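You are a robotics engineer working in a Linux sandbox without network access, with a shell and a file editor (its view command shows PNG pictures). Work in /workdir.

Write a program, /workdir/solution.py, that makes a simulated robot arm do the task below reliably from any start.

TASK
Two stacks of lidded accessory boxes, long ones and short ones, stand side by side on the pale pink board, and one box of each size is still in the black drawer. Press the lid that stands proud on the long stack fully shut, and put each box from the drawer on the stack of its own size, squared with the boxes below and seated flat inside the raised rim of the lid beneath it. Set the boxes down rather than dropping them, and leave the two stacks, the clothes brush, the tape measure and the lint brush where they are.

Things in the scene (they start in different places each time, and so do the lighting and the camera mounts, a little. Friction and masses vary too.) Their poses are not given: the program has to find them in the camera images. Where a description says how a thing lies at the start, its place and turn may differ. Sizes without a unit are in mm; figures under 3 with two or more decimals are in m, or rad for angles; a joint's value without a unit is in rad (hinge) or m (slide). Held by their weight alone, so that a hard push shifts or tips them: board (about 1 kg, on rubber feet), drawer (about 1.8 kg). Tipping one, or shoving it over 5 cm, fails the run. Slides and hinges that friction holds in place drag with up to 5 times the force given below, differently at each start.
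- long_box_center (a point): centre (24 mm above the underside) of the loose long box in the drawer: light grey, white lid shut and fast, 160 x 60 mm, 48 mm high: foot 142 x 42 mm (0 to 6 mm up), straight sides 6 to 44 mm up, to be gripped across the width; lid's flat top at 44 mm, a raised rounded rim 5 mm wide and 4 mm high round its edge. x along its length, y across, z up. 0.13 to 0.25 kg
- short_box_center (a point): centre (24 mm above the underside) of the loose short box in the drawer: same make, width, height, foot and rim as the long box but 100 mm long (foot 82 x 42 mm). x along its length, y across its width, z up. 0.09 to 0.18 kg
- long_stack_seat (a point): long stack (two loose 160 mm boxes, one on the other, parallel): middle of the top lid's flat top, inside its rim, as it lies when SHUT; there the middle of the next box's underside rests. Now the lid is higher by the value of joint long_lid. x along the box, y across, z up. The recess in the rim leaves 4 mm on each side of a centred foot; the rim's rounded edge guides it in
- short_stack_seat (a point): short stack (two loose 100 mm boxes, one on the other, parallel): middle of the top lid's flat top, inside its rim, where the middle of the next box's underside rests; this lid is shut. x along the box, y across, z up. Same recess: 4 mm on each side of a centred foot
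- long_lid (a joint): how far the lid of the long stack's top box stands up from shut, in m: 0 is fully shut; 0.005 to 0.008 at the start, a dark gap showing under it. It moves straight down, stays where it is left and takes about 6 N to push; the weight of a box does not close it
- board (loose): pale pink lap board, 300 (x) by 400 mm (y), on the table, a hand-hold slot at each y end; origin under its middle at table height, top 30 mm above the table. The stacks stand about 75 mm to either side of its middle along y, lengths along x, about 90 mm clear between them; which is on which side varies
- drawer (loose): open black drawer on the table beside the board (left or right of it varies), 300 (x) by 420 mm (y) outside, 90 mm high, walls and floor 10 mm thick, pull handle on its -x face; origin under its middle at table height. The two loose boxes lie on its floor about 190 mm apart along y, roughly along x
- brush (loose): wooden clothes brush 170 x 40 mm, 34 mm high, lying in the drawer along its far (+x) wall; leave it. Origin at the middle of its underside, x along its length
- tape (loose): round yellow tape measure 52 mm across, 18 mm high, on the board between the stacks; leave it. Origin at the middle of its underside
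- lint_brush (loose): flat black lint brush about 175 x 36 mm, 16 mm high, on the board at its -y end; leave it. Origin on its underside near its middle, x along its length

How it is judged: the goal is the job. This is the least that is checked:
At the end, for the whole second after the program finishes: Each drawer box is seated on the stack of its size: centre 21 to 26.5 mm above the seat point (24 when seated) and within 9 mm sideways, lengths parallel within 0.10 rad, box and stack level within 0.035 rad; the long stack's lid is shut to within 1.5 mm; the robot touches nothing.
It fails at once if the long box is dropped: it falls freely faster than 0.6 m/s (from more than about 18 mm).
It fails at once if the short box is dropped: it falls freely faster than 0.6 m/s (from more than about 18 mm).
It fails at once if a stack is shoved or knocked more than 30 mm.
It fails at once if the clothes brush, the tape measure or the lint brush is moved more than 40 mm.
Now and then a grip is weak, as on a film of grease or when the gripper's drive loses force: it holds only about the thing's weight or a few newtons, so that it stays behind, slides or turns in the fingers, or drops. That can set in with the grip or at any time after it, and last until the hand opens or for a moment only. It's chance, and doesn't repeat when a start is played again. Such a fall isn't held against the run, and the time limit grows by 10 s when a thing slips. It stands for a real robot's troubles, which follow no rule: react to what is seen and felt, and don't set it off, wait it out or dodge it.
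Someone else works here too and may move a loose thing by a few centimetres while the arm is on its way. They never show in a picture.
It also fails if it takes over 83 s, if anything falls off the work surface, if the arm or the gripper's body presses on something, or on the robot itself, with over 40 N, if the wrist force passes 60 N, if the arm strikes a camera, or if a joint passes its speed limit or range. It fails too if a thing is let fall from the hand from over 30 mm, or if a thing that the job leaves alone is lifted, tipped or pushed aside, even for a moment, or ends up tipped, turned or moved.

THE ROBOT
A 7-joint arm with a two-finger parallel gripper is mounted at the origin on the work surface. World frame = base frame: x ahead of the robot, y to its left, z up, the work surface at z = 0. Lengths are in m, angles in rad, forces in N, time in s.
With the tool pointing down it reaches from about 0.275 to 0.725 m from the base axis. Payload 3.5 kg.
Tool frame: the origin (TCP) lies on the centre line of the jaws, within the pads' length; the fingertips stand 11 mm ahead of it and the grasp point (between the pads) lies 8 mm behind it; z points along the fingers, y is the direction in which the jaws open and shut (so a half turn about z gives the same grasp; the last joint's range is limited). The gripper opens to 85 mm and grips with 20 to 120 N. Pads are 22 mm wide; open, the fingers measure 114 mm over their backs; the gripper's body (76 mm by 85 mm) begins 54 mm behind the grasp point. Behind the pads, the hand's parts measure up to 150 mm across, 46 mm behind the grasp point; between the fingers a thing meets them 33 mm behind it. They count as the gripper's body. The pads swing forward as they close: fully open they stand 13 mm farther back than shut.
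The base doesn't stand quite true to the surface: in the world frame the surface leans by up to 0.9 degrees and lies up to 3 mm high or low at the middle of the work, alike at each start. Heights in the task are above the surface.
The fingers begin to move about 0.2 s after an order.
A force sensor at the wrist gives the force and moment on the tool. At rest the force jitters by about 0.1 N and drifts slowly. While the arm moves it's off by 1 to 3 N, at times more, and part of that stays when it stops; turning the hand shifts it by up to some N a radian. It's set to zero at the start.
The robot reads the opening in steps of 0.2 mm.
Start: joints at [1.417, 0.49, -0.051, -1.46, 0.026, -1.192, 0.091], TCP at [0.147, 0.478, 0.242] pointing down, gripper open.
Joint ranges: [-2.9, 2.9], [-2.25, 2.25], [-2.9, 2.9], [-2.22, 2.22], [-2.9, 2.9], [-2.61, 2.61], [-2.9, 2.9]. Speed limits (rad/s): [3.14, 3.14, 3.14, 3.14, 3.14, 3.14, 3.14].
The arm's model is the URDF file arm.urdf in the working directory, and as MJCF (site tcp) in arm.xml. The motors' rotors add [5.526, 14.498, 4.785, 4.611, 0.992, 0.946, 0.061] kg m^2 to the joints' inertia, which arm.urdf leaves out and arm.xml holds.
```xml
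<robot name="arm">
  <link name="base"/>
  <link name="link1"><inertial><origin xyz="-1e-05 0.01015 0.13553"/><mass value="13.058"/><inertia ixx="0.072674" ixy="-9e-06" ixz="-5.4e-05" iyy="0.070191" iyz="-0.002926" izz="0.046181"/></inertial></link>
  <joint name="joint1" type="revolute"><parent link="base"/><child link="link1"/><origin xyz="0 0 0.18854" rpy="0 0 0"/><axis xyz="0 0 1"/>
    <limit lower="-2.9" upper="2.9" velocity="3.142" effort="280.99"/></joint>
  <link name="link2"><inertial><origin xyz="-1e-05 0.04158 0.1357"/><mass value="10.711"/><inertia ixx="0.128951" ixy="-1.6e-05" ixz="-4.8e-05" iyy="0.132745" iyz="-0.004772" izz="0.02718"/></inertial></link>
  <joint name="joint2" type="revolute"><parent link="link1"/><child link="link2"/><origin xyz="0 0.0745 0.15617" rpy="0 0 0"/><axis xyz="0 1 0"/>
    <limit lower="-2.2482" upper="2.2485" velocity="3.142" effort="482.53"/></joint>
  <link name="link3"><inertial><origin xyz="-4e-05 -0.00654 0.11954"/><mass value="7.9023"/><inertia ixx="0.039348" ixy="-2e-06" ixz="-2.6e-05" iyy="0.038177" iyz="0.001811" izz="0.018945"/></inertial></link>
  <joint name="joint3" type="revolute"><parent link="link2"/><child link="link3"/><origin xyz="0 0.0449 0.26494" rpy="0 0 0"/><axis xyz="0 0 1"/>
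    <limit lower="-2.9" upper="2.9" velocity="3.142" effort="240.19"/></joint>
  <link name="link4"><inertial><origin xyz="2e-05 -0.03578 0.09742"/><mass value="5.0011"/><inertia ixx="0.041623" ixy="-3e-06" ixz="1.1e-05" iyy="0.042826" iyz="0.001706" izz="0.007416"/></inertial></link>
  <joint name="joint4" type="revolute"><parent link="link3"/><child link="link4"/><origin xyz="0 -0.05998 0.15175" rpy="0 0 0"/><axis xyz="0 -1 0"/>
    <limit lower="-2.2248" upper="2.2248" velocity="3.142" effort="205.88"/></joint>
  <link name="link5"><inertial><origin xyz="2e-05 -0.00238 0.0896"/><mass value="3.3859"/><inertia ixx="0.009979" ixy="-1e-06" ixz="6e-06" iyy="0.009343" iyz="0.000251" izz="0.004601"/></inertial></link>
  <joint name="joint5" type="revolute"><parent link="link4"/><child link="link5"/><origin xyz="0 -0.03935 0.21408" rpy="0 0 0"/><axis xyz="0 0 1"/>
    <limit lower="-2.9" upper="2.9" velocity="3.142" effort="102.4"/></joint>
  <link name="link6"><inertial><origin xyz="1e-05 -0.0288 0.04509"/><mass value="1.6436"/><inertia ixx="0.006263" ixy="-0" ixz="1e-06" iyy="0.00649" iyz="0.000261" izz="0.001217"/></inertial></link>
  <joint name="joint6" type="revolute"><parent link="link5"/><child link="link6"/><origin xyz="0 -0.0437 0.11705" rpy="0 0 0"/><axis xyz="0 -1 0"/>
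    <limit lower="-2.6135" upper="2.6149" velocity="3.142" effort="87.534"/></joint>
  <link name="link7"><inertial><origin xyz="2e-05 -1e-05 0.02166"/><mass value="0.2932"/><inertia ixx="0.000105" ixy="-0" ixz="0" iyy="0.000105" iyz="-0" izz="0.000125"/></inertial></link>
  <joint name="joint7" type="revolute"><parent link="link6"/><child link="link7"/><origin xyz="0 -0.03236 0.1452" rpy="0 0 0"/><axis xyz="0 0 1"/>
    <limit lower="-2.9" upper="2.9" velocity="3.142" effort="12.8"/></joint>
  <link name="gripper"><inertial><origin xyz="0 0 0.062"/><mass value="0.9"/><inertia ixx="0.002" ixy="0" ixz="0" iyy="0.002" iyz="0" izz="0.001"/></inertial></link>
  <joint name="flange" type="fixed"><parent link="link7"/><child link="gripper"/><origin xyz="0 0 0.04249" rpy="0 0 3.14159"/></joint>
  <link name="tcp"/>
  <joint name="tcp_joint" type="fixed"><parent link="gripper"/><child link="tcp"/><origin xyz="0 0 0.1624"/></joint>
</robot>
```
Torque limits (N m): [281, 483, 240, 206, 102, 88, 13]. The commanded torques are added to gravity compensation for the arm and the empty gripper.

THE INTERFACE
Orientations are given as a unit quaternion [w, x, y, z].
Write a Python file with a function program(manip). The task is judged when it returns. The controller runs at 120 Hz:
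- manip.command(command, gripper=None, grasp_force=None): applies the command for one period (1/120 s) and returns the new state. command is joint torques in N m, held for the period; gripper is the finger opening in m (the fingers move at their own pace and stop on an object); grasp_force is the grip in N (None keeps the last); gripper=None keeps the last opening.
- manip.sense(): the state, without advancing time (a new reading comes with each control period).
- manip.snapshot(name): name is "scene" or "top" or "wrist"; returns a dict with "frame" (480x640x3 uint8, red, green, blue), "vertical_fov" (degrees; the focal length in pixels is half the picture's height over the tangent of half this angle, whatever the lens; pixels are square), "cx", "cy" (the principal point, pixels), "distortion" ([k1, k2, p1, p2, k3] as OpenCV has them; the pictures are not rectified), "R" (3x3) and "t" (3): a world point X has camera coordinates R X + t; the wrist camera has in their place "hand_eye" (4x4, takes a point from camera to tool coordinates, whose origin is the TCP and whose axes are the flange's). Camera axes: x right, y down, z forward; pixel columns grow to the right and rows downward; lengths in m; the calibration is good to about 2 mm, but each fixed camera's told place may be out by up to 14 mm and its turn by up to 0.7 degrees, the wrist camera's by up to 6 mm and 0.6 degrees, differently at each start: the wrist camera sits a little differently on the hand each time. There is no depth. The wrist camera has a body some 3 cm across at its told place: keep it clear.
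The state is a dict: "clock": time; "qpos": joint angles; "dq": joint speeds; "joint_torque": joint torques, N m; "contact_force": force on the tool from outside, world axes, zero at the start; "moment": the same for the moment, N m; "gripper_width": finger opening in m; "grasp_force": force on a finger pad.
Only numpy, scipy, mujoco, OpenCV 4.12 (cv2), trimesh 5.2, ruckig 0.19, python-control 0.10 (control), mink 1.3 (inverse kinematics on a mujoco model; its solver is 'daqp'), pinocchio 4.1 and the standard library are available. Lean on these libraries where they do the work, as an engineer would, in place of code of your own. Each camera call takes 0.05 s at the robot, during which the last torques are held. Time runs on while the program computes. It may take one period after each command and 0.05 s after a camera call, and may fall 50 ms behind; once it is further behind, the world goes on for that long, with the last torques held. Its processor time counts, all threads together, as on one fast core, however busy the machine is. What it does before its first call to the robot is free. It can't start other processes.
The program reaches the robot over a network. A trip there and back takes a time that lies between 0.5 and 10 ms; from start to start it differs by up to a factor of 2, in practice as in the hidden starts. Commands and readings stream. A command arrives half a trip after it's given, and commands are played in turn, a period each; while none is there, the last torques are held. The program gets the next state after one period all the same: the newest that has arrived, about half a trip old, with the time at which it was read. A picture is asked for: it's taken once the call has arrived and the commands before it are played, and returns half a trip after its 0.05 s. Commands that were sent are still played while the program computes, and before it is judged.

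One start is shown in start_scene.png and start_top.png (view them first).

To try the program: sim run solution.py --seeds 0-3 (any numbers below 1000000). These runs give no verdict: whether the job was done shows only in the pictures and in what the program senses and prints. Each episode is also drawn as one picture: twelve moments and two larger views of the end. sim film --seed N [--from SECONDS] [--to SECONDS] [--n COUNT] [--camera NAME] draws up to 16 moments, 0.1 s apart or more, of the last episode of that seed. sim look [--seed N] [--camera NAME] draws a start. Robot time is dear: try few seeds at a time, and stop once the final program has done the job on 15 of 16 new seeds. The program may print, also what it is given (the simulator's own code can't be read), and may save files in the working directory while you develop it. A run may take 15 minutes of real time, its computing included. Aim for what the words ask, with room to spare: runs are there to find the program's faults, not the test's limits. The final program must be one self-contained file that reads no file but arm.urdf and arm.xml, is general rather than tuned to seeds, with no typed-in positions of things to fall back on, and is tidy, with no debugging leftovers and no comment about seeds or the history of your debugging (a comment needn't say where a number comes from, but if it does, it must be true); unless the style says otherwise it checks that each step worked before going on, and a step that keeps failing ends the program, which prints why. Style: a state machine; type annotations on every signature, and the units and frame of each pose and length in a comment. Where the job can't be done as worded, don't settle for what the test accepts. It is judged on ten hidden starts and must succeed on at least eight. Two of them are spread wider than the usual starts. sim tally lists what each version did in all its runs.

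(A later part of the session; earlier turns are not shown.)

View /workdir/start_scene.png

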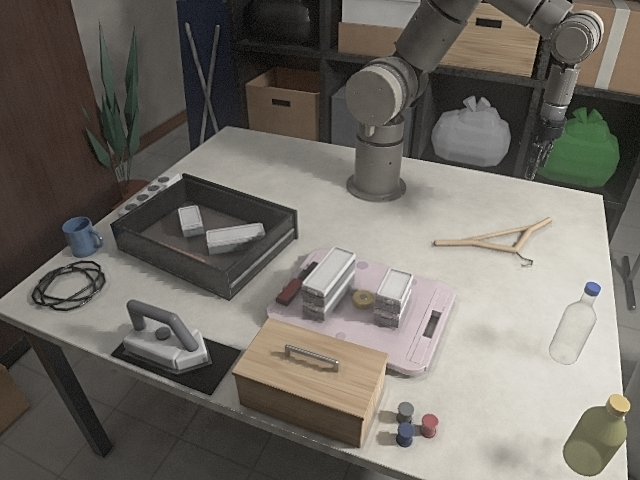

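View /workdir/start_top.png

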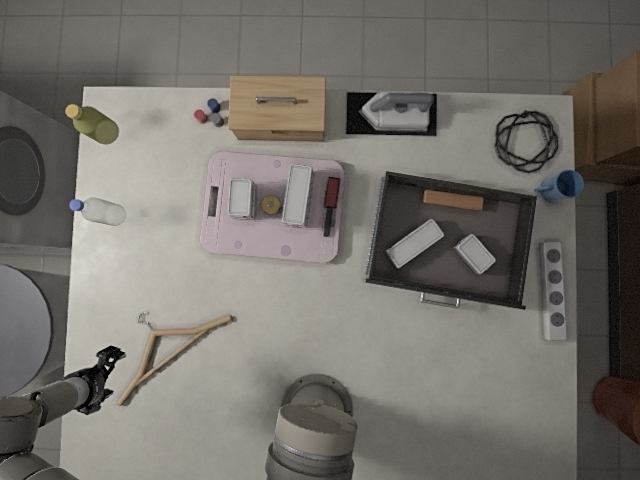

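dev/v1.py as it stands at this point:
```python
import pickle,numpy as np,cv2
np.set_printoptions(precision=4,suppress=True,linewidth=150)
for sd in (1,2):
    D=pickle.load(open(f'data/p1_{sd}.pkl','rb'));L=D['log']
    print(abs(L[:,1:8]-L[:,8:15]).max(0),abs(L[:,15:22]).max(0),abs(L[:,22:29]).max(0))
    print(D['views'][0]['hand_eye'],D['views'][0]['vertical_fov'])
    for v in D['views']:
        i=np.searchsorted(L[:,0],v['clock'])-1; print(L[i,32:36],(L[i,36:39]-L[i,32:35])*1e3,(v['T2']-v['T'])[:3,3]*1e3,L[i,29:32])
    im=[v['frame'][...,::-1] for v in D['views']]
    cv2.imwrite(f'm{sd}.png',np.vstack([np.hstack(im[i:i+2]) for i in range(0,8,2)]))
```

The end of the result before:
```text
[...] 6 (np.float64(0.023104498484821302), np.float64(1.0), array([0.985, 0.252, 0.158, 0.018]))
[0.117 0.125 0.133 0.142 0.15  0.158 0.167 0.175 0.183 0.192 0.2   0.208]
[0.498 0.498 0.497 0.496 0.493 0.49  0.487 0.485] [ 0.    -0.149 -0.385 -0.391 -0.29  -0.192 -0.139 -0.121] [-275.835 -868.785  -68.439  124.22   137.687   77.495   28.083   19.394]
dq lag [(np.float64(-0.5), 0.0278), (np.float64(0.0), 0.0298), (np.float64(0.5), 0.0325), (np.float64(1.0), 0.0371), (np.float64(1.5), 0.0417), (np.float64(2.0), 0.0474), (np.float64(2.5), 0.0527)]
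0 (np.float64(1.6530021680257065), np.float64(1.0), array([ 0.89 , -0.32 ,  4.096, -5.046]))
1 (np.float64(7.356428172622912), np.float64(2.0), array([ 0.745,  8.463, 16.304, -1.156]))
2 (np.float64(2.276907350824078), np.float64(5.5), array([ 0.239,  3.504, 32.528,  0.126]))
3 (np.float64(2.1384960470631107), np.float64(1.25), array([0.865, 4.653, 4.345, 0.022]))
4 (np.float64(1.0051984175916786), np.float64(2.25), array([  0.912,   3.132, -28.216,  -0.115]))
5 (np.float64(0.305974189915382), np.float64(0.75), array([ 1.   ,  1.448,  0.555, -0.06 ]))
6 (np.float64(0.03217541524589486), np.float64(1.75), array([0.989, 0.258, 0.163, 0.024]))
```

```bash
cd /workdir; cat > dev/id2.py <<'E'
import pickle,numpy as np,mujoco
import matplotlib;matplotlib.use('Agg');import matplotlib.pyplot as P
L=pickle.load(open('data/p1_2.pkl','rb'))['log'][:330]
q=L[:,8:15];dq=L[:,15:22];v=np.gradient(q,1/120,axis=0)
f,x=P.subplots(7,2,figsize=(18,16))
for j in range(7):
    x[j,0].plot((v-L[:,39:46])[:,j]);x[j,0].plot((dq-L[:,39:46])[:,j]);x[j,1].plot(np.clip(L[:,22+j],-130,130))
P.tight_layout();P.savefig('m1.png')
m=mujoco.MjModel.from_xml_path('arm.xml');m.opt.gravity[:]=0;d=mujoco.MjData(m);m.dof_armature[:]=0
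a=np.gradient(v,1/120,axis=0);T=[]
for i in range(len(q)):
    d.qpos[:]=q[i];d.qvel[:]=v[i];d.qacc[:]=a[i];mujoco.mj_inverse(m,d);T.append(d.qfrc_inverse.copy())
T=np.array(T)
from scipy.signal import butter,filtfilt
b,aa=butter(2,[2/60,10/60],'band');F=lambda x:filtfilt(b,aa,x,axis=0)[20:-10]
for j in range(7):
    A=F(np.c_[np.gradient(T[:,j],1/120),a[:,j]]);y=F((dq-v)[:,j]);c=np.linalg.lstsq(A,y,rcond=None)[0];print(j,1/c[0],c[1],y.std(),(y-A@c).std())
E
python3 dev/id2.py
```

View /workdir/m1.png

```text
0 5523.021191197121 0.005723131237035373 0.0127609675651507 0.002039394228646875
1 8990.385169263565 0.007421141560126159 0.02910658686051036 0.004342118130254271
2 4296.227303967046 0.005227848691844224 0.0034269266666828416 0.00042397824081662547
3 3985.0268539066587 0.005013650877539996 0.020055046968172653 0.004573495475110098
4 1823.4673508214967 0.00196729278373314 0.003063006860810799 0.0006032895342392825
5 2028.6661476538281 -0.0015980533181468193 0.0028727112663661037 0.0013006009729400923
6 73.72356361553565 9.786018866470668e-05 0.0011665327533959798 0.0011329565534210378
```

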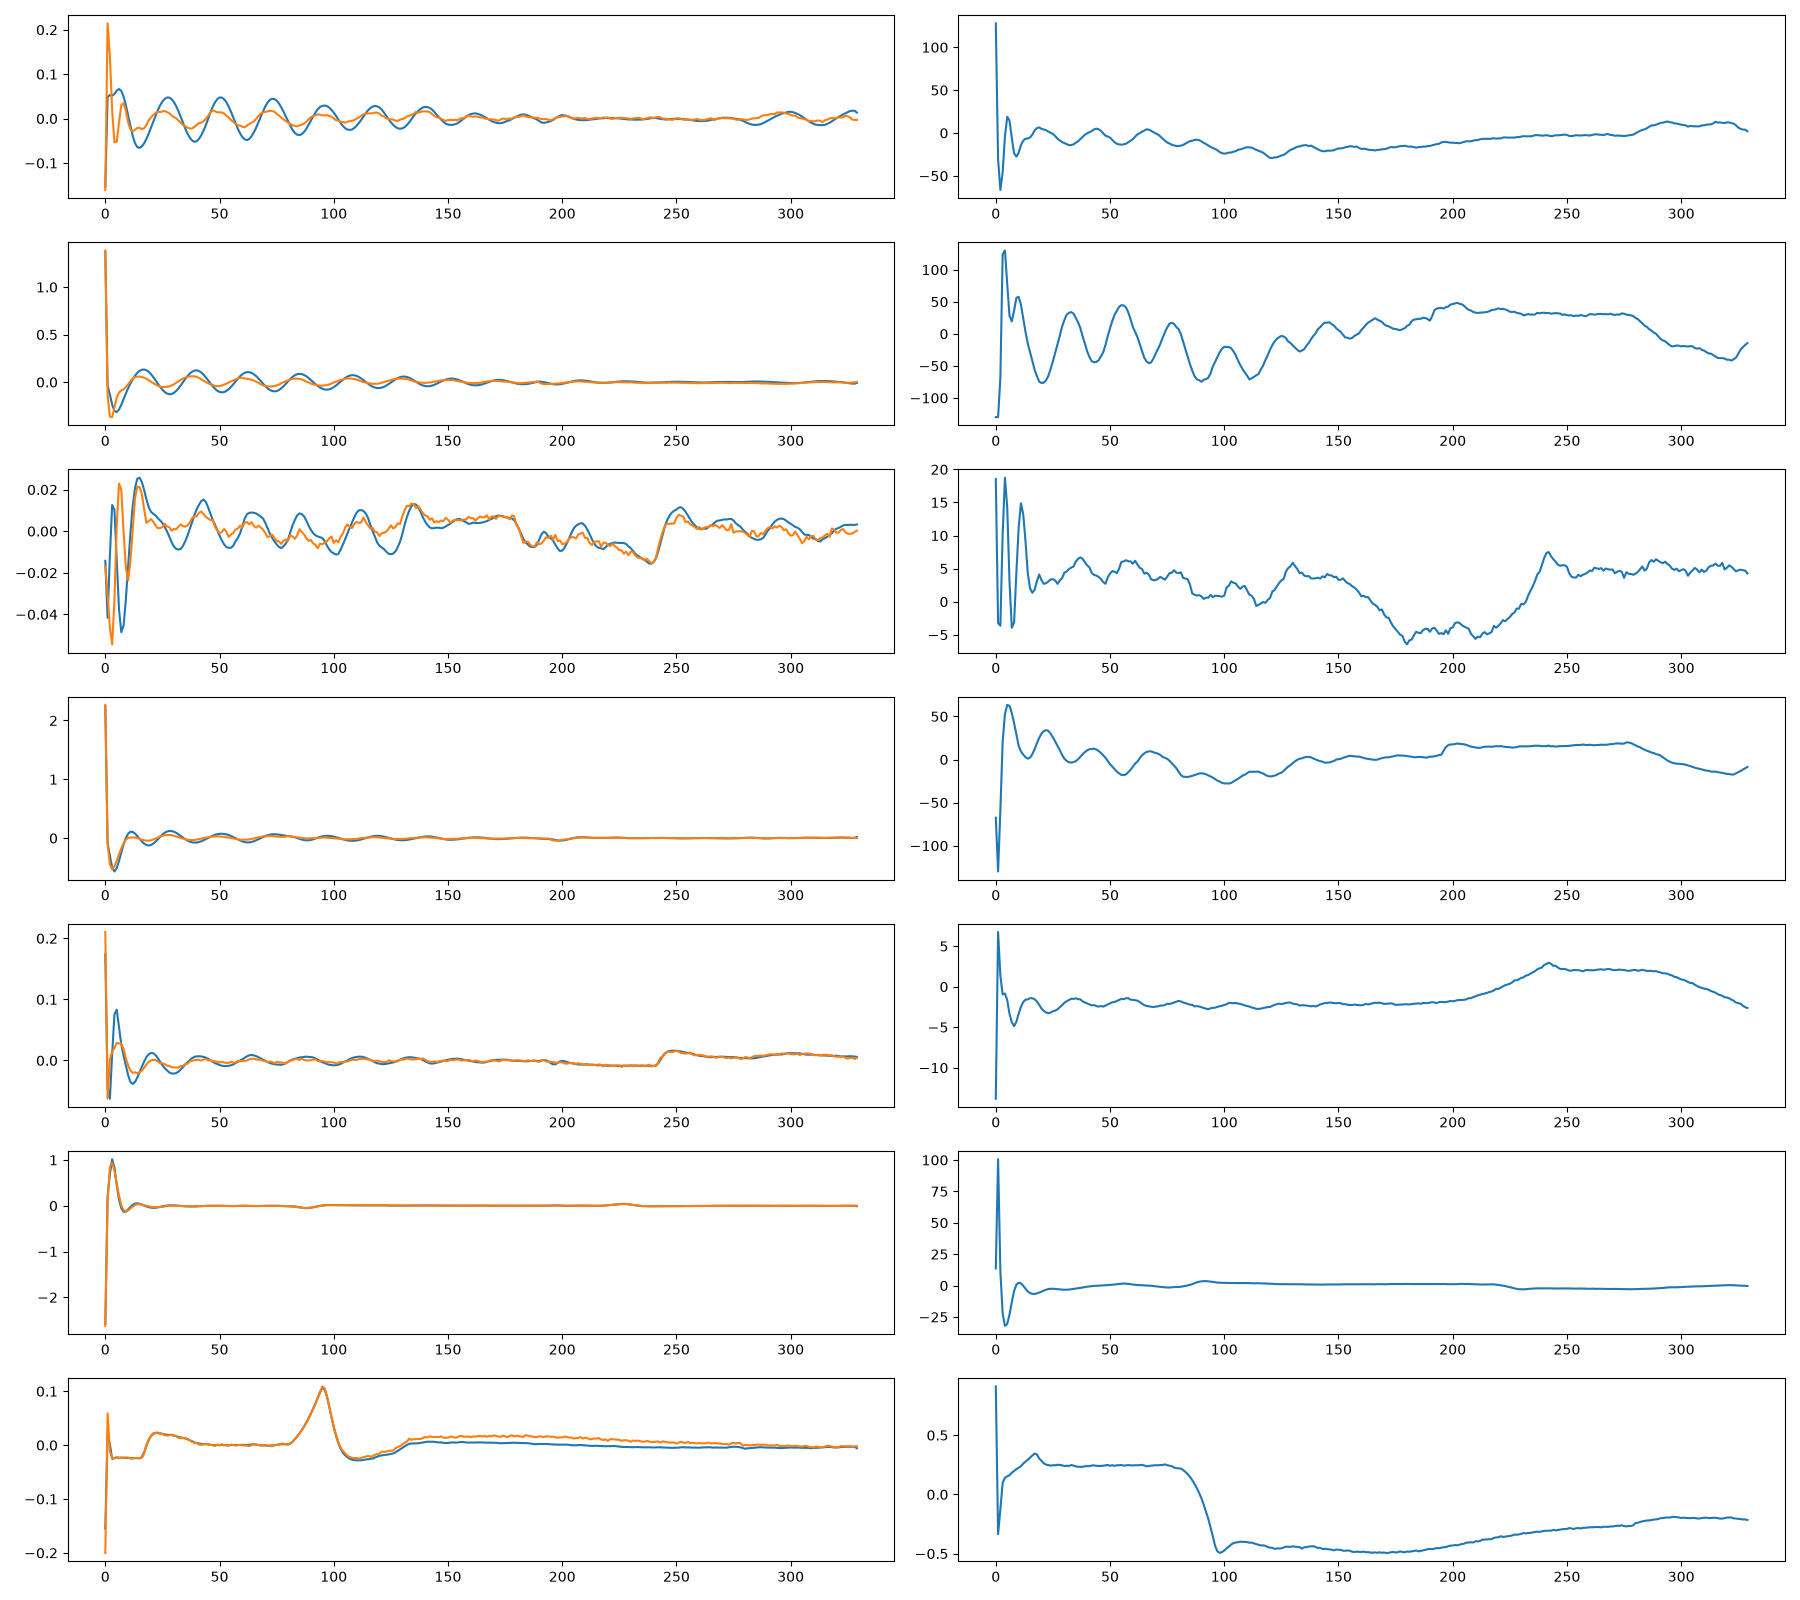

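```bash
cd /workdir; cat > dev/lin.py <<'E'
import numpy as np,mujoco,scipy.linalg as sl,itertools
m=mujoco.MjModel.from_xml_path('arm.xml');d=mujoco.MjData(m);B=np.diag(m.dof_armature.copy())
K=np.diag([5500,9000,4300,4000,1800,2000,1500.]);DT=1/120
def Mq(q):
    d.qpos[:]=q;mujoco.mj_forward(m,d);M=np.zeros((7,7))
    for i in range(7): mujoco.mj_mulM(m,d,M[i],np.eye(7)[i])
    return M
def poles(q,kp,km,kl,ki,delay,ks=1):
    M=Mq(q);Ml=M-B+np.eye(7)*1e-3;Z=np.zeros((7,7));I=np.eye(7);k=K*ks;D=k*0.001;V=np.diag([4,12,3,5,.5,.5,.16]);iM=np.linalg.inv(Ml);iB=np.linalg.inv(B)
    A=np.block([[Z,Z,I,Z],[Z,Z,Z,I],[-iM@k,iM@k,-iM@D,iM@D],[iB@k,-iB@k,iB@D,-iB@(D+V)]]);Bu=np.vstack([Z,Z,Z,iB])
    def disc(t):
        E=sl.expm(np.block([[A,Bu],[np.zeros((7,35))]])*t);return E[:28,:28],E[:28,28:]
    n=int(delay);f=delay-n;A1,B1=disc(f*DT);A2,B2=disc((1-f)*DT)
    N=28+7*5;S=np.zeros((N,N)) # x,qprev,int,u1,u2,u3
    U=np.zeros((7,N));U[:,:7]=-M*(kp+kl/DT);U[:,21:28]=-M*km;U[:,28:35]=M*kl/DT;U[:,35:42]=-M*ki
    us=[U]+[np.eye(N)[42+7*i:49+7*i] for i in range(3)]
    S[:28,:28]=A2@A1;S[:28]+=A2@B1@us[n+1]+B2@us[n];S[28:35,:7]=I;S[35:42,35:42]=I;S[35:42,:7]=I*DT
    for i in range(3):S[42+7*i:49+7*i]=us[i]
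    z=np.linalg.eigvals(S);z=z[abs(z)>.3];s=np.log(z.astype(complex))/DT;s=s[abs(s.imag)>8];i=s.real.argmax();return s[i]
qs=[[0,.5,0,-1.46,0,-1.19,0],[0,1.0,0,-.9,0,-1.2,0],[0,.5,0,-2.1,0,-.5,0]]
print([poles(qs[0],784,45,0,3900,dl) for dl in (.3,.6,1,1.5)])
for kp in (200,300,400,550):
    r=[]
    for km,kl in itertools.product((10,15,20,25,30,36,44),(0,3,6,9,13)):
        w=max((poles(q,kp,km,kl,kp*4,dl,ks) for q in qs for dl in (.3,1.6) for ks in (.85,1.2)),key=lambda s:s.real);r.append((round(w.real,1),round(abs(w.imag)),km,kl))
    print(kp,sorted(r)[:4],[x for x in sorted(r) if x[3]==0][0])
E
OMP_NUM_THREADS=1 python3 dev/lin.py
```

```text
[np.complex128(2.039314437683351+38.177539174320245j), np.complex128(2.306420992122066+37.435437158117345j), np.complex128(2.759875682329048+36.640568201052794j), np.complex128(3.518167040694542+35.31173440002311j)]
200 [(np.float64(-5.1), 50, 20, 0), (np.float64(-4.6), 23, 25, 0), (np.float64(-3.8), 24, 30, 0), (np.float64(-3.5), 17, 15, 0)] (np.float64(-5.1), 50, 20, 0)
300 [(np.float64(-1.7), 24, 20, 3), (np.float64(-1.6), 25, 25, 3), (np.float64(-1.4), 24, 30, 0), (np.float64(-1.4), 26, 30, 3)] (np.float64(-1.4), 24, 30, 0)
400 [(np.float64(0.4), 26, 36, 3), (np.float64(0.5), 25, 36, 0), (np.float64(0.6), 26, 30, 3), (np.float64(0.8), 24, 30, 0)] (np.float64(0.5), 25, 36, 0)
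550 [(np.float64(2.4), 95, 44, 3), (np.float64(2.5), 32, 44, 6), (np.float64(2.8), 25, 36, 0), (np.float64(2.8), 30, 36, 3)] (np.float64(2.8), 25, 36, 0)
```

```bash
cd /workdir; python3 - <<'E'
import re
s=open('dev/lin.py').read()
s=s[:s.index('print([poles')].replace('D=k*0.001','D=k*DD').replace("U[:,:7]=-M*(kp+kl/DT);U[:,21:28]=-M*km;U[:,28:35]=M*kl/DT;U[:,35:42]=-M*ki","U[:,:7]=-G(kp,M);U[:,21:28]=-G(km,M);U[:,35:42]=-G(ki,M)")
s+='''
G=lambda k,M: M*k if np.isscalar(k) else np.diag(k)
for DD in (.001,.003,.005): print(DD,[poles(qs[0],784,45,0,3900,dl) for dl in (.3,1,)])
DD=.003
print(np.diag(Mq(qs[0])))
for kp,kd in [([1800,3500,1800,1600,900,900,100],[190,380,150,150,45,42,3.2]),([2200,4500,2000,2000,800,800,80],[200,420,170,170,40,38,2.8]),([2200,4500,2000,2000,700,700,60],[240,520,200,200,40,38,2.6]),([3000,6000,2500,2500,700,700,60],[260,560,210,210,40,38,2.6]),([1500,3000,1500,1400,600,600,50],[170,370,140,140,36,34,2.4])]:
    kp=np.array(kp,float);print([np.round(poles(q,kp,np.array(kd,float),0,kp*4,dl),1) for q in qs for dl in (.3,1.6)])
'''
exec(s)
E
```

```text
0.001 [np.complex128(2.039314437683104+38.17753917432041j), np.complex128(2.7598756823291777+36.64056820105265j)]
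0.003 [np.complex128(0.6703044163599543+37.6938447073508j), np.complex128(1.6382273141235748+36.25171541792049j)]
0.005 [np.complex128(-0.6064784594468159+37.16422528403639j), np.complex128(0.5872227338518018+35.85317514746128j)]
[ 8.19739676 18.84039474  5.80586836  5.49472398  1.07797447  1.02221055
  0.062525  ]
[np.complex128(-8.5+45j), np.complex128(-4.8+57.2j), np.complex128(-8+8.8j), np.complex128(-4.8+57.2j), np.complex128(-9.2+53.8j), np.complex128(-4.8+57.2j)]
[np.complex128(-8.7+43.4j), np.complex128(-9+51.2j), np.complex128(-9+37.7j), np.complex128(-6.8+17.7j), np.complex128(-9.4+52.7j), np.complex128(-9+51.2j)]
[np.complex128(-8.4+42.2j), np.complex128(-9.4+28.3j), np.complex128(-8.2+36.1j), np.complex128(-7.3+21.6j), np.complex128(-9.4+51.7j), np.complex128(-11.6+33.7j)]
[np.complex128(-7.5+40.3j), np.complex128(-6+28.6j), np.complex128(-6.8+34.2j), np.complex128(-4+22.4j), np.complex128(-9+50j), np.complex128(-7.9+33.7j)]
[np.complex128(-8.3+45.7j), np.complex128(-13.2+83.6j), np.complex128(-5.5+8.2j), np.complex128(-7.3+9.6j), np.complex128(-9.1+54.4j), np.complex128(-12+58.6j)]
```

```bash
cd /workdir; cat > dev/a_head.py <<'E'
"""Shut the long stack's lid and put the two drawer boxes on the stacks of their size.

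The top camera tells roughly where things are. The wrist camera measures the raised rim of each
lid, and its own place on the hand is fitted from several views of the stacks. Contact is felt
with the wrist force sensor. A state machine (Job) runs the steps and checks each of them.

Units are m, rad, N and s. A pose is a 4x4 matrix, in the world frame unless its comment says
otherwise. The pose of a box or a stack is that of its top rim: origin in the middle of the rim's
centre line, x along the box, z up.
"""
from __future__ import annotations

from collections import Counter, deque
from dataclasses import dataclass
from enum import Enum, auto
from typing import Any, Callable, Iterable, Sequence

import cv2
import mink
import mujoco
import numpy as np
import ruckig
from scipy.optimize import least_squares
from scipy.spatial.transform import Rotation

Array = np.ndarray

# Boxes and furniture: lengths in m, in each thing's own frame.
LENGTH = {"long": 0.160, "short": 0.100}
WIDTH = 0.060
RIM_RADIUS = 0.0025
RIM_HEIGHT = 0.0455        # rim's centre line above the box's underside
STACK_PITCH = 0.044        # lid's flat top above the box's underside
LID_GAP = 0.0065           # middle of the range by which the proud lid stands up
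BOARD_TOP = 0.030
BOARD_AREA = 0.3 * 0.4     # m^2
DRAWER_FLOOR = 0.010
DRAWER_TOP = 0.090
DRAWER_AREA = 0.3 * 0.42   # m^2


class StepFailed(Exception):
    """A step did not do what it should; the message says why."""


# ---------------------------------------------------------------------------------------- poses

def make_pose(shift: Sequence[float] = (0, 0, 0), turn: Sequence[float] = (0, 0, 0)) -> Array:
    """Pose from a shift (m) and a rotation vector (rad), both in the parent frame."""
    pose = np.eye(4)
    pose[:3, :3] = cv2.Rodrigues(np.array(turn, float))[0]
    pose[:3, 3] = shift
    return pose


def flat_pose(place: Sequence[float], yaw: float, lean: Sequence[float] = (0, 0)) -> Array:
    """Pose at `place` (m, world), turned by `yaw` (rad) in a plane leaning about world x and y."""
    return make_pose(place, (*lean, 0)) @ make_pose(turn=(0, 0, yaw))


def apply(pose: Array, points: Array) -> Array:
    """Points (m) from the pose's own frame to its parent frame."""
    return points @ pose[:3, :3].T + pose[:3, 3]


def yaw_of(pose: Array) -> float:
    """Heading (rad) of the pose's x axis in the parent frame."""
    return float(np.arctan2(pose[1, 0], pose[0, 0]))


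def wrap(angle: float, period: float = 2 * np.pi) -> float:
    """The equivalent angle (rad) nearest to zero."""
    return (angle + period / 2) % period - period / 2


def tilt_of(pose: Array) -> float:
    """Angle (rad) between the pose's z axis and that of its parent frame."""
    return float(np.arccos(np.clip(pose[2, 2], -1, 1)))


FLIP = np.diag([1.0, -1.0, -1.0, 1.0])       # z up <-> z down, x kept
HALF_TURN = np.diag([-1.0, -1.0, 1.0, 1.0])  # about z: the same box, the same grasp


E
cat > dev/b_vision.py <<'E'
# --------------------------------------------------------------------------------------- vision

RIDGE_STEP = 0.004         # m across the rim, from its centre line to just beside it
RIDGE_CONTRAST = 0.05      # step in log whiteness that counts as a clear edge
UNSEEN_SCORE = 0.3         # what a hidden piece of rim is worth, on the scale 0 to 1


class View:
    """An undistorted picture and the pose of the camera that took it."""

    def __init__(self, shot: dict[str, Any], tool: Array, mount: Array) -> None:
        """The camera's pose is tool @ mount; a fixed camera has the identity as its `tool`."""
        rows, cols = shot["frame"].shape[:2]
        focal = rows / 2 / np.tan(np.radians(shot["vertical_fov"]) / 2)  # pixels
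        self.matrix = np.array([[focal, 0, shot["cx"]], [0, focal, shot["cy"]], [0, 0, 1]])
        picture = cv2.undistort(shot["frame"], self.matrix, np.asarray(shot["distortion"], float))
        self.log_rgb = np.log(cv2.GaussianBlur(picture.astype(np.float32), (0, 0), 0.7) + 20)
        # High on the white lids; low on whatever is darker, or pink like the board.
        self.whiteness = 2.2 * self.log_rgb[..., 1] - 1.2 * self.log_rgb[..., 0]
        self.visible = np.pad(np.ones((rows - 6, cols - 6), np.float32), 3)
        self.tool, self.mount = tool, mount

    @property
    def camera(self) -> Array:
        """Pose of the camera in the world."""
        return self.tool @ self.mount

    def project(self, points: Array) -> Array:
        """Pixels (column, row) of world points (m)."""
        rays = apply(np.linalg.inv(self.camera), points) @ self.matrix.T
        return (rays[..., :2] / np.maximum(rays[..., 2:], 1e-3)).astype(np.float32)

    def hide(self, frame: Array, low: Sequence[float], high: Sequence[float]) -> None:
        """Ignore the pixels covered by a block with corners `low` and `high` (m, in `frame`)."""
        corners = np.array(np.meshgrid(*zip(low, high))).reshape(3, -1).T
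        pixels = np.clip(self.project(apply(frame, corners)), -1e4, 1e4).astype(np.int32)
        cv2.fillConvexPoly(self.visible, cv2.convexHull(pixels), 0)

    def hide_box(self, pose: Array, size: str, margin: float = 0.003) -> None:
        """Ignore the pixels covered by the box at `pose`, grown by `margin` (m)."""
        x, y = LENGTH[size] / 2 + margin, WIDTH / 2 + margin
        self.hide(pose, (-x, -y, -RIM_HEIGHT), (x, y, RIM_RADIUS))

    def rectify(self, image: Array, plane: Array, half: Sequence[int], pitch: float) -> Array:
        """`image` laid onto the xy plane of `plane`: `pitch` m a cell, `half` cells to each side."""
        to_camera = (np.linalg.inv(self.camera) @ plane)[:3, [0, 1, 3]]
        cells = np.array([[pitch, 0, -half[0] * pitch], [0, pitch, -half[1] * pitch], [0, 0, 1]])
        return cv2.warpPerspective(image, self.matrix @ to_camera @ cells,
                                   (2 * half[0] + 1, 2 * half[1] + 1),
                                   flags=cv2.INTER_LINEAR | cv2.WARP_INVERSE_MAP)


def rim_half_size(size: str) -> Array:
    """Half length and half width (m, box frame) of the rim's centre line."""
    return np.array([LENGTH[size], WIDTH]) / 2 - RIM_RADIUS


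def search_rim(view: View, size: str, planes: Iterable[Array], reach: float,
               coarse: bool = False) -> tuple[float, Array]:
    """Slide the rim's outline by up to `reach` (m) in each of `planes`; best score and pose.

    A rim is whiter than what lies to either side of it. With `coarse` it is too far away to be
    made out, and only the step down to the outside is looked for.
    """
    pitch, step = (0.003, 2) if coarse else (0.0015, 3)  # m a cell, cells across the edge
    rim = np.round(rim_half_size(size) / pitch).astype(int)
    slide = int(np.ceil(reach / pitch))
    half = rim + slide + step + 2
    best = (-1.0, np.eye(4))
    for plane in planes:
        white = view.rectify(view.whiteness, plane, half, pitch)
        seen = cv2.erode(view.rectify(view.visible, plane, half, pitch), np.ones((5, 5))) > 0.99
        score = np.ones((2 * slide + 1,) * 2, np.float32)
        for across in (0, 1):
            drops = [white - np.roll(white, -sign * step, axis=1 - across) for sign in (1, -1)]
            window = [1, 1]
            window[1 - across] = 2 * (rim[1 - across] - 2) + 1
            for sign, outer, inner in ((1, *drops), (-1, *drops[::-1])):
                edge = np.clip(outer if coarse else np.minimum(outer, inner), 0, None)
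                edge /= edge + RIDGE_CONTRAST * (3 if coarse else 1)
                side = cv2.blur(np.where(seen, edge, np.float32(0 if coarse else UNSEEN_SCORE)),
                                tuple(window))
                if not coarse:
                    side = cv2.dilate(side, np.ones((3, 3))) * 0.7 + side * 0.3
                col, row = half - slide + sign * rim * np.eye(2, dtype=int)[across]
                score *= side[row:row + 2 * slide + 1, col:col + 2 * slide + 1] + 0.05
        _, peak, _, cell = cv2.minMaxLoc(score)
        if peak ** 0.25 > best[0]:
            best = (peak ** 0.25, plane @ make_pose((*(np.array(cell) - slide) * pitch, 0)))
    return best


@dataclass
class Trace:
    """Points found on a rim's centre line in one view."""

    view: View
    rays: Array       # (n, 3) unit vectors to the points, camera frame
    points: Array     # (n, 3) m, box frame: where on the rim they were looked for
    along: Array      # (n, 3) direction of the rim there, box frame
    expected: int     # number of places that were in sight

    def misses(self, pose: Array, mount: Array) -> Array:
        """Signed distance (m) by which each ray passes the rim of a box at `pose`."""
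        camera = np.linalg.inv(pose) @ self.view.tool @ mount  # box frame
        normal = np.cross(self.rays @ camera[:3, :3].T, self.along)
        return np.sum((self.points - camera[:3, 3]) * normal, 1) / np.linalg.norm(normal, axis=1)


def trace_rim(view: View, size: str, pose: Array, reach: float) -> Trace:
    """Look for the rim's centre line within `reach` (m) of where `pose` puts it."""
    half, points, along = rim_half_size(size), [], []
    for axis in (0, 1):
        count = 6 if axis else int(half[0] / 0.005)
        for sign in (1, -1):
            side = np.zeros((count, 3))
            side[:, axis] = np.linspace(-1, 1, count) * (half[axis] - 0.008)
            side[:, 1 - axis] = sign * half[1 - axis]
            points.append(side)
            along.append(np.tile(np.eye(3)[axis], (count, 1)))
    points, along = np.vstack(points), np.vstack(along)
    across = along[:, [1, 0, 2]]
    pitch = 0.00025  # m between the samples of a profile across the rim
    span, radius = round(reach / pitch), round(RIM_RADIUS / pitch)
    offsets = np.arange(-span - radius - 4, span + radius + 5) * pitch
    grid = (points[:, None, None] + along[:, None, None] * np.linspace(-0.003, 0.003, 7)[:, None, None]
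            + across[:, None, None] * offsets[:, None])
    pixels = view.project(apply(pose, grid)).reshape(-1, len(offsets), 2)
    profile, seen = (cv2.remap(image, pixels, None, cv2.INTER_LINEAR).reshape(grid.shape[:3]).mean(1)
                     for image in (view.whiteness, view.visible))
    slope = profile[:, 8:] - profile[:, :-8]
    rise, fall = (np.sqrt(np.clip(edge, 0, None))
                  for edge in (slope[:, :-2 * radius], -slope[:, 2 * radius:]))
    strength = rise * fall
    peak = strength.argmax(1)
    in_sight = seen[:, span:-span].min(1) > 0.99
    found = in_sight & (strength.max(1) > 0.4 * RIDGE_CONTRAST) & (peak > 0) & (peak < 2 * span)
    hits = points + across * ((peak - span) * pitch)[:, None]
    rays = apply(np.linalg.inv(view.camera) @ pose, hits[found])
    return Trace(view, rays / np.linalg.norm(rays, axis=1, keepdims=True),
                 points[found], along[found], int(in_sight.sum()))


TRACE_NOISE = 0.0004       # m, scatter of the traced points about the rim


def fit_rim(view: View, size: str, guess: Array, spread: Sequence[float],
            prior: Array | None = None) -> tuple[Array, Trace] | None:
    """Refine the pose `guess`; None unless the rim is really there.

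    `spread` says how far the pose may stray from `prior` (by default the guess): m along and rad
    about the box's x, y and z.
    """
    prior = guess if prior is None else prior
    scale = np.array(spread)
    offset = np.linalg.inv(prior) @ guess
    change = np.r_[offset[:3, 3], Rotation.from_matrix(offset[:3, :3]).as_rotvec()] / scale
    pose = guess

    def moved(x: Array) -> Array:
        return prior @ make_pose(x[:3] * scale[:3], x[3:] * scale[3:])

    def residuals(x: Array) -> Array:
        misses = trace.misses(moved(x), view.mount) / TRACE_NOISE
        return np.r_[np.sign(misses) * np.sqrt(np.log1p(misses ** 2)), x]

    for reach in (0.004, 0.002):
        trace = trace_rim(view, size, pose, reach)
        if len(trace.rays) < 10:
            return None
        change = least_squares(residuals, change, method="lm", ftol=1e-3).x
        pose = moved(change)
    close = np.abs(trace.misses(pose, view.mount)) < 2.5 * TRACE_NOISE
    sides = Counter(tuple(np.sign(point[:2]) * (1 - axis[:2]))
                    for point, axis in zip(trace.points[close], trace.along[close]))
    if close.sum() < 0.6 * trace.expected or sum(count >= 3 for count in sides.values()) < 3:
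        return None
    return pose, trace


def calibrate(traces: dict[str, list[Trace]], rims: dict[str, Array],
              mount: Array) -> tuple[Array, Array, dict[str, Array], float]:
    """Fit the wrist camera's mount, the surface's lean and the rims to all the views of them.

    Returns the mount (camera in the tool frame), the lean (rad about world x and y), the rims'
    poses and the median miss (m). The camera's place along the tool's z cannot be told this way.
    """
    scale = np.r_[0.004, 0.004, 0.0001, [0.007] * 3, [0.012] * 2, [0.05, 0.05, 0.05, 0.3] * len(rims)]

    def unpack(x: Array) -> tuple[Array, Array, dict[str, Array]]:
        x = x * scale
        poses = {size: flat_pose(rim[:3, 3] + d[:3], yaw_of(rim) + d[3], x[6:8])
                 for (size, rim), d in zip(rims.items(), x[8:].reshape(-1, 4))}
        return make_pose(x[:3]) @ mount @ make_pose(turn=x[3:6]), x[6:8], poses

    def misses(x: Array) -> Array:
        new_mount, _, poses = unpack(x)
        return np.concatenate([trace.misses(poses[size], new_mount)
                               for size in rims for trace in traces[size]])

    def residuals(x: Array) -> Array:
        return np.r_[misses(x) / TRACE_NOISE, x]

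    rough = least_squares(residuals, np.zeros(len(scale)), method="lm", ftol=1e-3).x
    best = least_squares(residuals, rough, loss="soft_l1", ftol=1e-4).x
    return *unpack(best), float(np.median(np.abs(misses(best))))


def find_furniture(view: View) -> tuple[Array, Array]:
    """Middles of the pink board and the black drawer (m, world xy) in the top camera's view."""
    pitch, half = 0.005, (90, 140)  # m a cell; cells that span the arm's reach in x and y
    plane = make_pose((0.4, 0, BOARD_TOP))
    log_rgb = view.rectify(view.log_rgb, plane, half, pitch)
    brightness, redness = log_rgb[..., 1], log_rgb[..., 0] - log_rgb[..., 1]
    magenta = redness + log_rgb[..., 2] - log_rgb[..., 1]
    light = brightness > np.median(brightness) - 0.4
    pink = light & (cv2.blur(magenta, (3, 3)) > np.median(magenta[light]) + 0.07)
    middles = []
    for name, mask, area in (("board", pink, BOARD_AREA), ("drawer", ~light, DRAWER_AREA)):
        # Both are about 300 by 400 mm: take the 280 mm disc that holds the most of their colour.
        disc = cv2.getStructuringElement(cv2.MORPH_ELLIPSE, (57, 57)).astype(np.float32)
        share = cv2.filter2D(mask.astype(np.float32), -1, disc / disc.sum(),
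                             borderType=cv2.BORDER_CONSTANT)
        _, peak, _, cell = cv2.minMaxLoc(cv2.GaussianBlur(share, (0, 0), 12))
        if peak < 0.35:
            raise StepFailed(f"the top camera does not show the {name}")
        middles.append(plane[:2, 3] + (np.array(cell) - half) * pitch)
    return middles[0], middles[1]


def find_pair(view: View, middle: Array, heights: dict[str, float], reach: float) -> dict[str, Array]:
    """Rough poses of a long and a short lid within `reach` (m) of `middle` (m, world xy)."""
    poses = {}
    for size in LENGTH:
        planes = (flat_pose((*middle, heights[size]), yaw) for yaw in np.arange(0, np.pi, 0.07))
        score, poses[size] = search_rim(view, size, planes, reach, coarse=True)
        if score < 0.3:
            raise StepFailed(f"the top camera does not show a {size} lid")
        view.hide_box(poses[size], size)
    return poses


E
cat > dev/tv.py <<'E'
import pickle,time,glob,sys
exec(open('dev/a_head.py').read()+open('dev/b_vision.py').read())
np.set_printoptions(precision=4,suppress=True,linewidth=150)
def topview(s):
    T=np.eye(4);T[:3,:3]=s['R'];T[:3,3]=s['t'];return View(s,np.eye(4),np.linalg.inv(T))
def draw(im,v,p,size,c=(0,0,255)):
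    h=rim_half_size(size);px=v.project(apply(p,np.array([[h[0],h[1],0],[-h[0],h[1],0],[-h[0],-h[1],0],[h[0],-h[1],0]])))
    cv2.polylines(im,[(px*16).astype(np.int32)],True,c,1,cv2.LINE_AA,4)
def coarse(s):
    v=topview(s);b,d=find_furniture(v)
    st=find_pair(v,b,dict(long=.126,short=.1195),.14);bx=find_pair(v,d,dict(long=.0555,short=.0555),.18);return v,b,d,st,bx
if __name__=='__main__':
  for sd in (1,2):
    D=pickle.load(open(f'data/p1_{sd}.pkl','rb'));t=time.time();v,b,d,st,bx=coarse(D['top']);print('coarse',time.time()-t,b,d)
    ims=[];tr={'long':[],'short':[]};rims={};mount=D['views'][0]['hand_eye']
    for i,w in enumerate(D['views']):
        if i==4:
            t=time.time();mount,lean,rims,med=calibrate(tr,rims,mount);print('cal',time.time()-t,(mount-w['hand_eye'])[:3,3],Rotation.from_matrix(mount[:3,:3].T@w['hand_eye'][:3,:3]).as_rotvec(),lean,med,{k:(r[:3,3],yaw_of(r)) for k,r in rims.items()})
            for k in tr:
                for x in tr[k]:
                    x.view.mount=mount;f=fit_rim(x.view,k,rims[k],[.02,.02,.01,.001,.001,.2]);f2=fit_rim(x.view,k,rims[k],[.02,.02,.01,.2,.2,.2])
                    if f:print(k,(f[0]-rims[k])[:3,3]*1e3,yaw_of(f[0])-yaw_of(rims[k]),'free',(f2[0]-rims[k])[:3,3]*1e3,(f2[0]-rims[k])[:2,2])
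        v=View(w,w['T'],mount);im=w['frame'][...,::-1].copy()
        for s in (1,-1): v.hide(v.tool,(-.014,s*.040,-.06),(.014,s*.075,.002))
        v.hide(v.tool,(-.04,-.075,-.1),(.02,.075,-.04))
        im[v.visible==0]//=2
        for k in LENGTH:
            g=(st if i<4 else bx)[k];t=time.time()
            sc,p=search_rim(v,k,[g@make_pose(turn=(0,0,a)) for a in np.arange(-.3,.31,.03)],.05);t1=time.time()
            f=fit_rim(v,k,p,[.02,.02,.01,.01,.01,.2]);draw(im,v,p,k,(255,0,0))
            print(i,k,round(sc,2),round(t1-t,3),round(time.time()-t1,3),end=' ')
            if f:
                print(f[0][:3,3],round(yaw_of(f[0]),4),len(f[1].rays),f[1].expected,np.median(abs(f[1].misses(f[0],mount))).round(5),(f[0]-g)[:2,3]);draw(im,v,f[0],k)
                if i<4: tr[k].append(f[1]);rims[k]=f[0]
            else: print()
        ims.append(im)
    cv2.imwrite(f'm{sd}.png',np.vstack([np.hstack(ims[i:i+2]) for i in range(0,8,2)]))
E
OMP_NUM_THREADS=1 python3 dev/tv.py
```

```bash
cd /workdir; for s in $(seq 7 40); do sim look --seed $s --camera top >/dev/null; done; ls pics | wc -l
```

```text
coarse 0.41325950622558594 [0.345 0.285] [ 0.5   -0.185]
0 long 0.51 0.047 0.016 
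0 short 0.75 0.042 0.013 
1 long 0.72 0.049 0.015 [0.4172 0.1662 0.126 ] 0.39 38 42 0.00073 [ 0.0041 -0.0178]
1 short 0.74 0.042 0.013 
2 long 0.56 0.049 0.014 
2 short 0.74 0.043 0.014 
3 long 0.52 0.057 0.016 
3 short 0.72 0.046 0.013 
cal 0.04285168647766113 [-0.  0.  0.] [-0.001   0.0034  0.001 ] [-0.0153 -0.0029] 0.00010278193333994014 {'long': (array([0.4162, 0.1684, 0.1301]), 0.39509650807207003)}
long [-0. -0.  0.] -1.3222756223285614e-13 free [-0. -0.  0.] [0. 0.]
4 long 0.55 0.049 0.015 [ 0.5404 -0.3106  0.0555] 0.81 28 28 0.00048 [ 0.011  -0.0146]
4 short 0.83 0.042 0.014 [ 0.5525 -0.0954  0.0555] 2.8 28 30 0.0005 [ 0.0097 -0.013 ]
5 long 0.46 0.048 0.015 
5 short 0.83 0.044 0.013 [ 0.5492 -0.0958  0.0555] 2.8 30 30 0.00071 [ 0.0064 -0.0134]
6 long 0.78 0.049 0.012 [ 0.5415 -0.3116  0.0555] 0.81 42 42 0.00036 [ 0.0121 -0.0156]
6 short 0.59 0.043 0.016 [ 0.5532 -0.0929  0.0555] 2.77 19 20 0.00058 [ 0.0104 -0.0105]
7 long 0.79 0.065 0.018 [ 0.5394 -0.3117  0.0555] 0.81 42 42 0.0005 [ 0.0099 -0.0157]
7 short 0.36 0.048 0.003 
coarse 0.48270297050476074 [ 0.535 -0.185] [0.54 0.16]
0 long 0.75 0.057 0.017 
0 short 0.81 0.048 0.015 [ 0.541  -0.1871  0.1195] 0.04 30 30 0.00024 [-0.0147 -0.0066]
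1 long 0.79 0.054 0.017 [ 0.5426 -0.3332  0.126 ] 3.11 42 42 0.00072 [-0.0167 -0.0055]
1 short 0.77 0.052 0.017 [ 0.5378 -0.1828  0.1195] 0.04 30 30 0.00069 [-0.0179 -0.0022]
2 long 0.8 0.058 0.018 [ 0.5442 -0.3288  0.126 ] 3.11 40 40 0.00061 [-0.015 -0.001]
2 short 0.77 0.05 0.016 [ 0.5407 -0.1796  0.1195] 0.04 30 30 0.00049 [-0.015   0.0009]
3 long 0.64 0.058 0.018 [ 0.5428 -0.3322  0.126 ] 3.14 33 33 0.00065 [-0.0165 -0.0045]
3 short 0.72 0.054 0.016 [ 0.5379 -0.1833  0.1195] 0.07 24 25 0.00044 [-0.0179 -0.0028]
cal 0.1696176528930664 [ 0.0028 -0.0001 -0.    ] [-0.0011  0.0051  0.0009] [-0.0141  0.0012] 0.00017455696255917584 {'short': (array([ 0.5418, -0.1838,  0.12  ]), 0.05030598325134635), 'long': (array([ 0.5454, -0.3323,  0.1259]), 3.1193183794795085)}
long [-0. -0.  0.] -5.448530515650418e-12 free [-0. -0.  0.] [-0.  0.]
long [-0. -0. -0.] 1.3233414364322016e-11 free [-0. -0. -0.] [0. 0.]
long [ 0.  0. -0.] -1.6893153542696382e-12 free [ 0.  0. -0.] [-0.  0.]
short [-0. -0.  0.] 6.756616099945489e-12 free [-0. -0.  0.] [0. 0.]
short [0. 0. 0.] -1.4183237917464453e-12 free [0. 0. 0.] [-0. -0.]
short [ 0. -0. -0.] -3.880715193638196e-12 free [ 0. -0. -0.] [ 0. -0.]
short [-0. -0. -0.] -4.1296480124408674e-12 free [-0. -0. -0.] [0. 0.]
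4 long 0.47 0.064 0.019 [0.5167 0.3223 0.0555] 0.95 27 27 0.00067 [-0.0146 -0.0024]
4 short 0.83 0.054 0.016 [0.5147 0.1121 0.0555] 0.04 28 30 0.0005 [-0.0163 -0.0052]
5 long 0.42 0.061 0.005 
5 short 0.82 0.06 0.017 [0.5147 0.1121 0.0555] 0.04 28 30 0.00049 [-0.0163 -0.0052]
6 long 0.75 0.063 0.018 
6 short 0.53 0.058 0.018 
7 long 0.75 0.069 0.02 
7 short 0.35 0.06 0.003
```

```text
44
```

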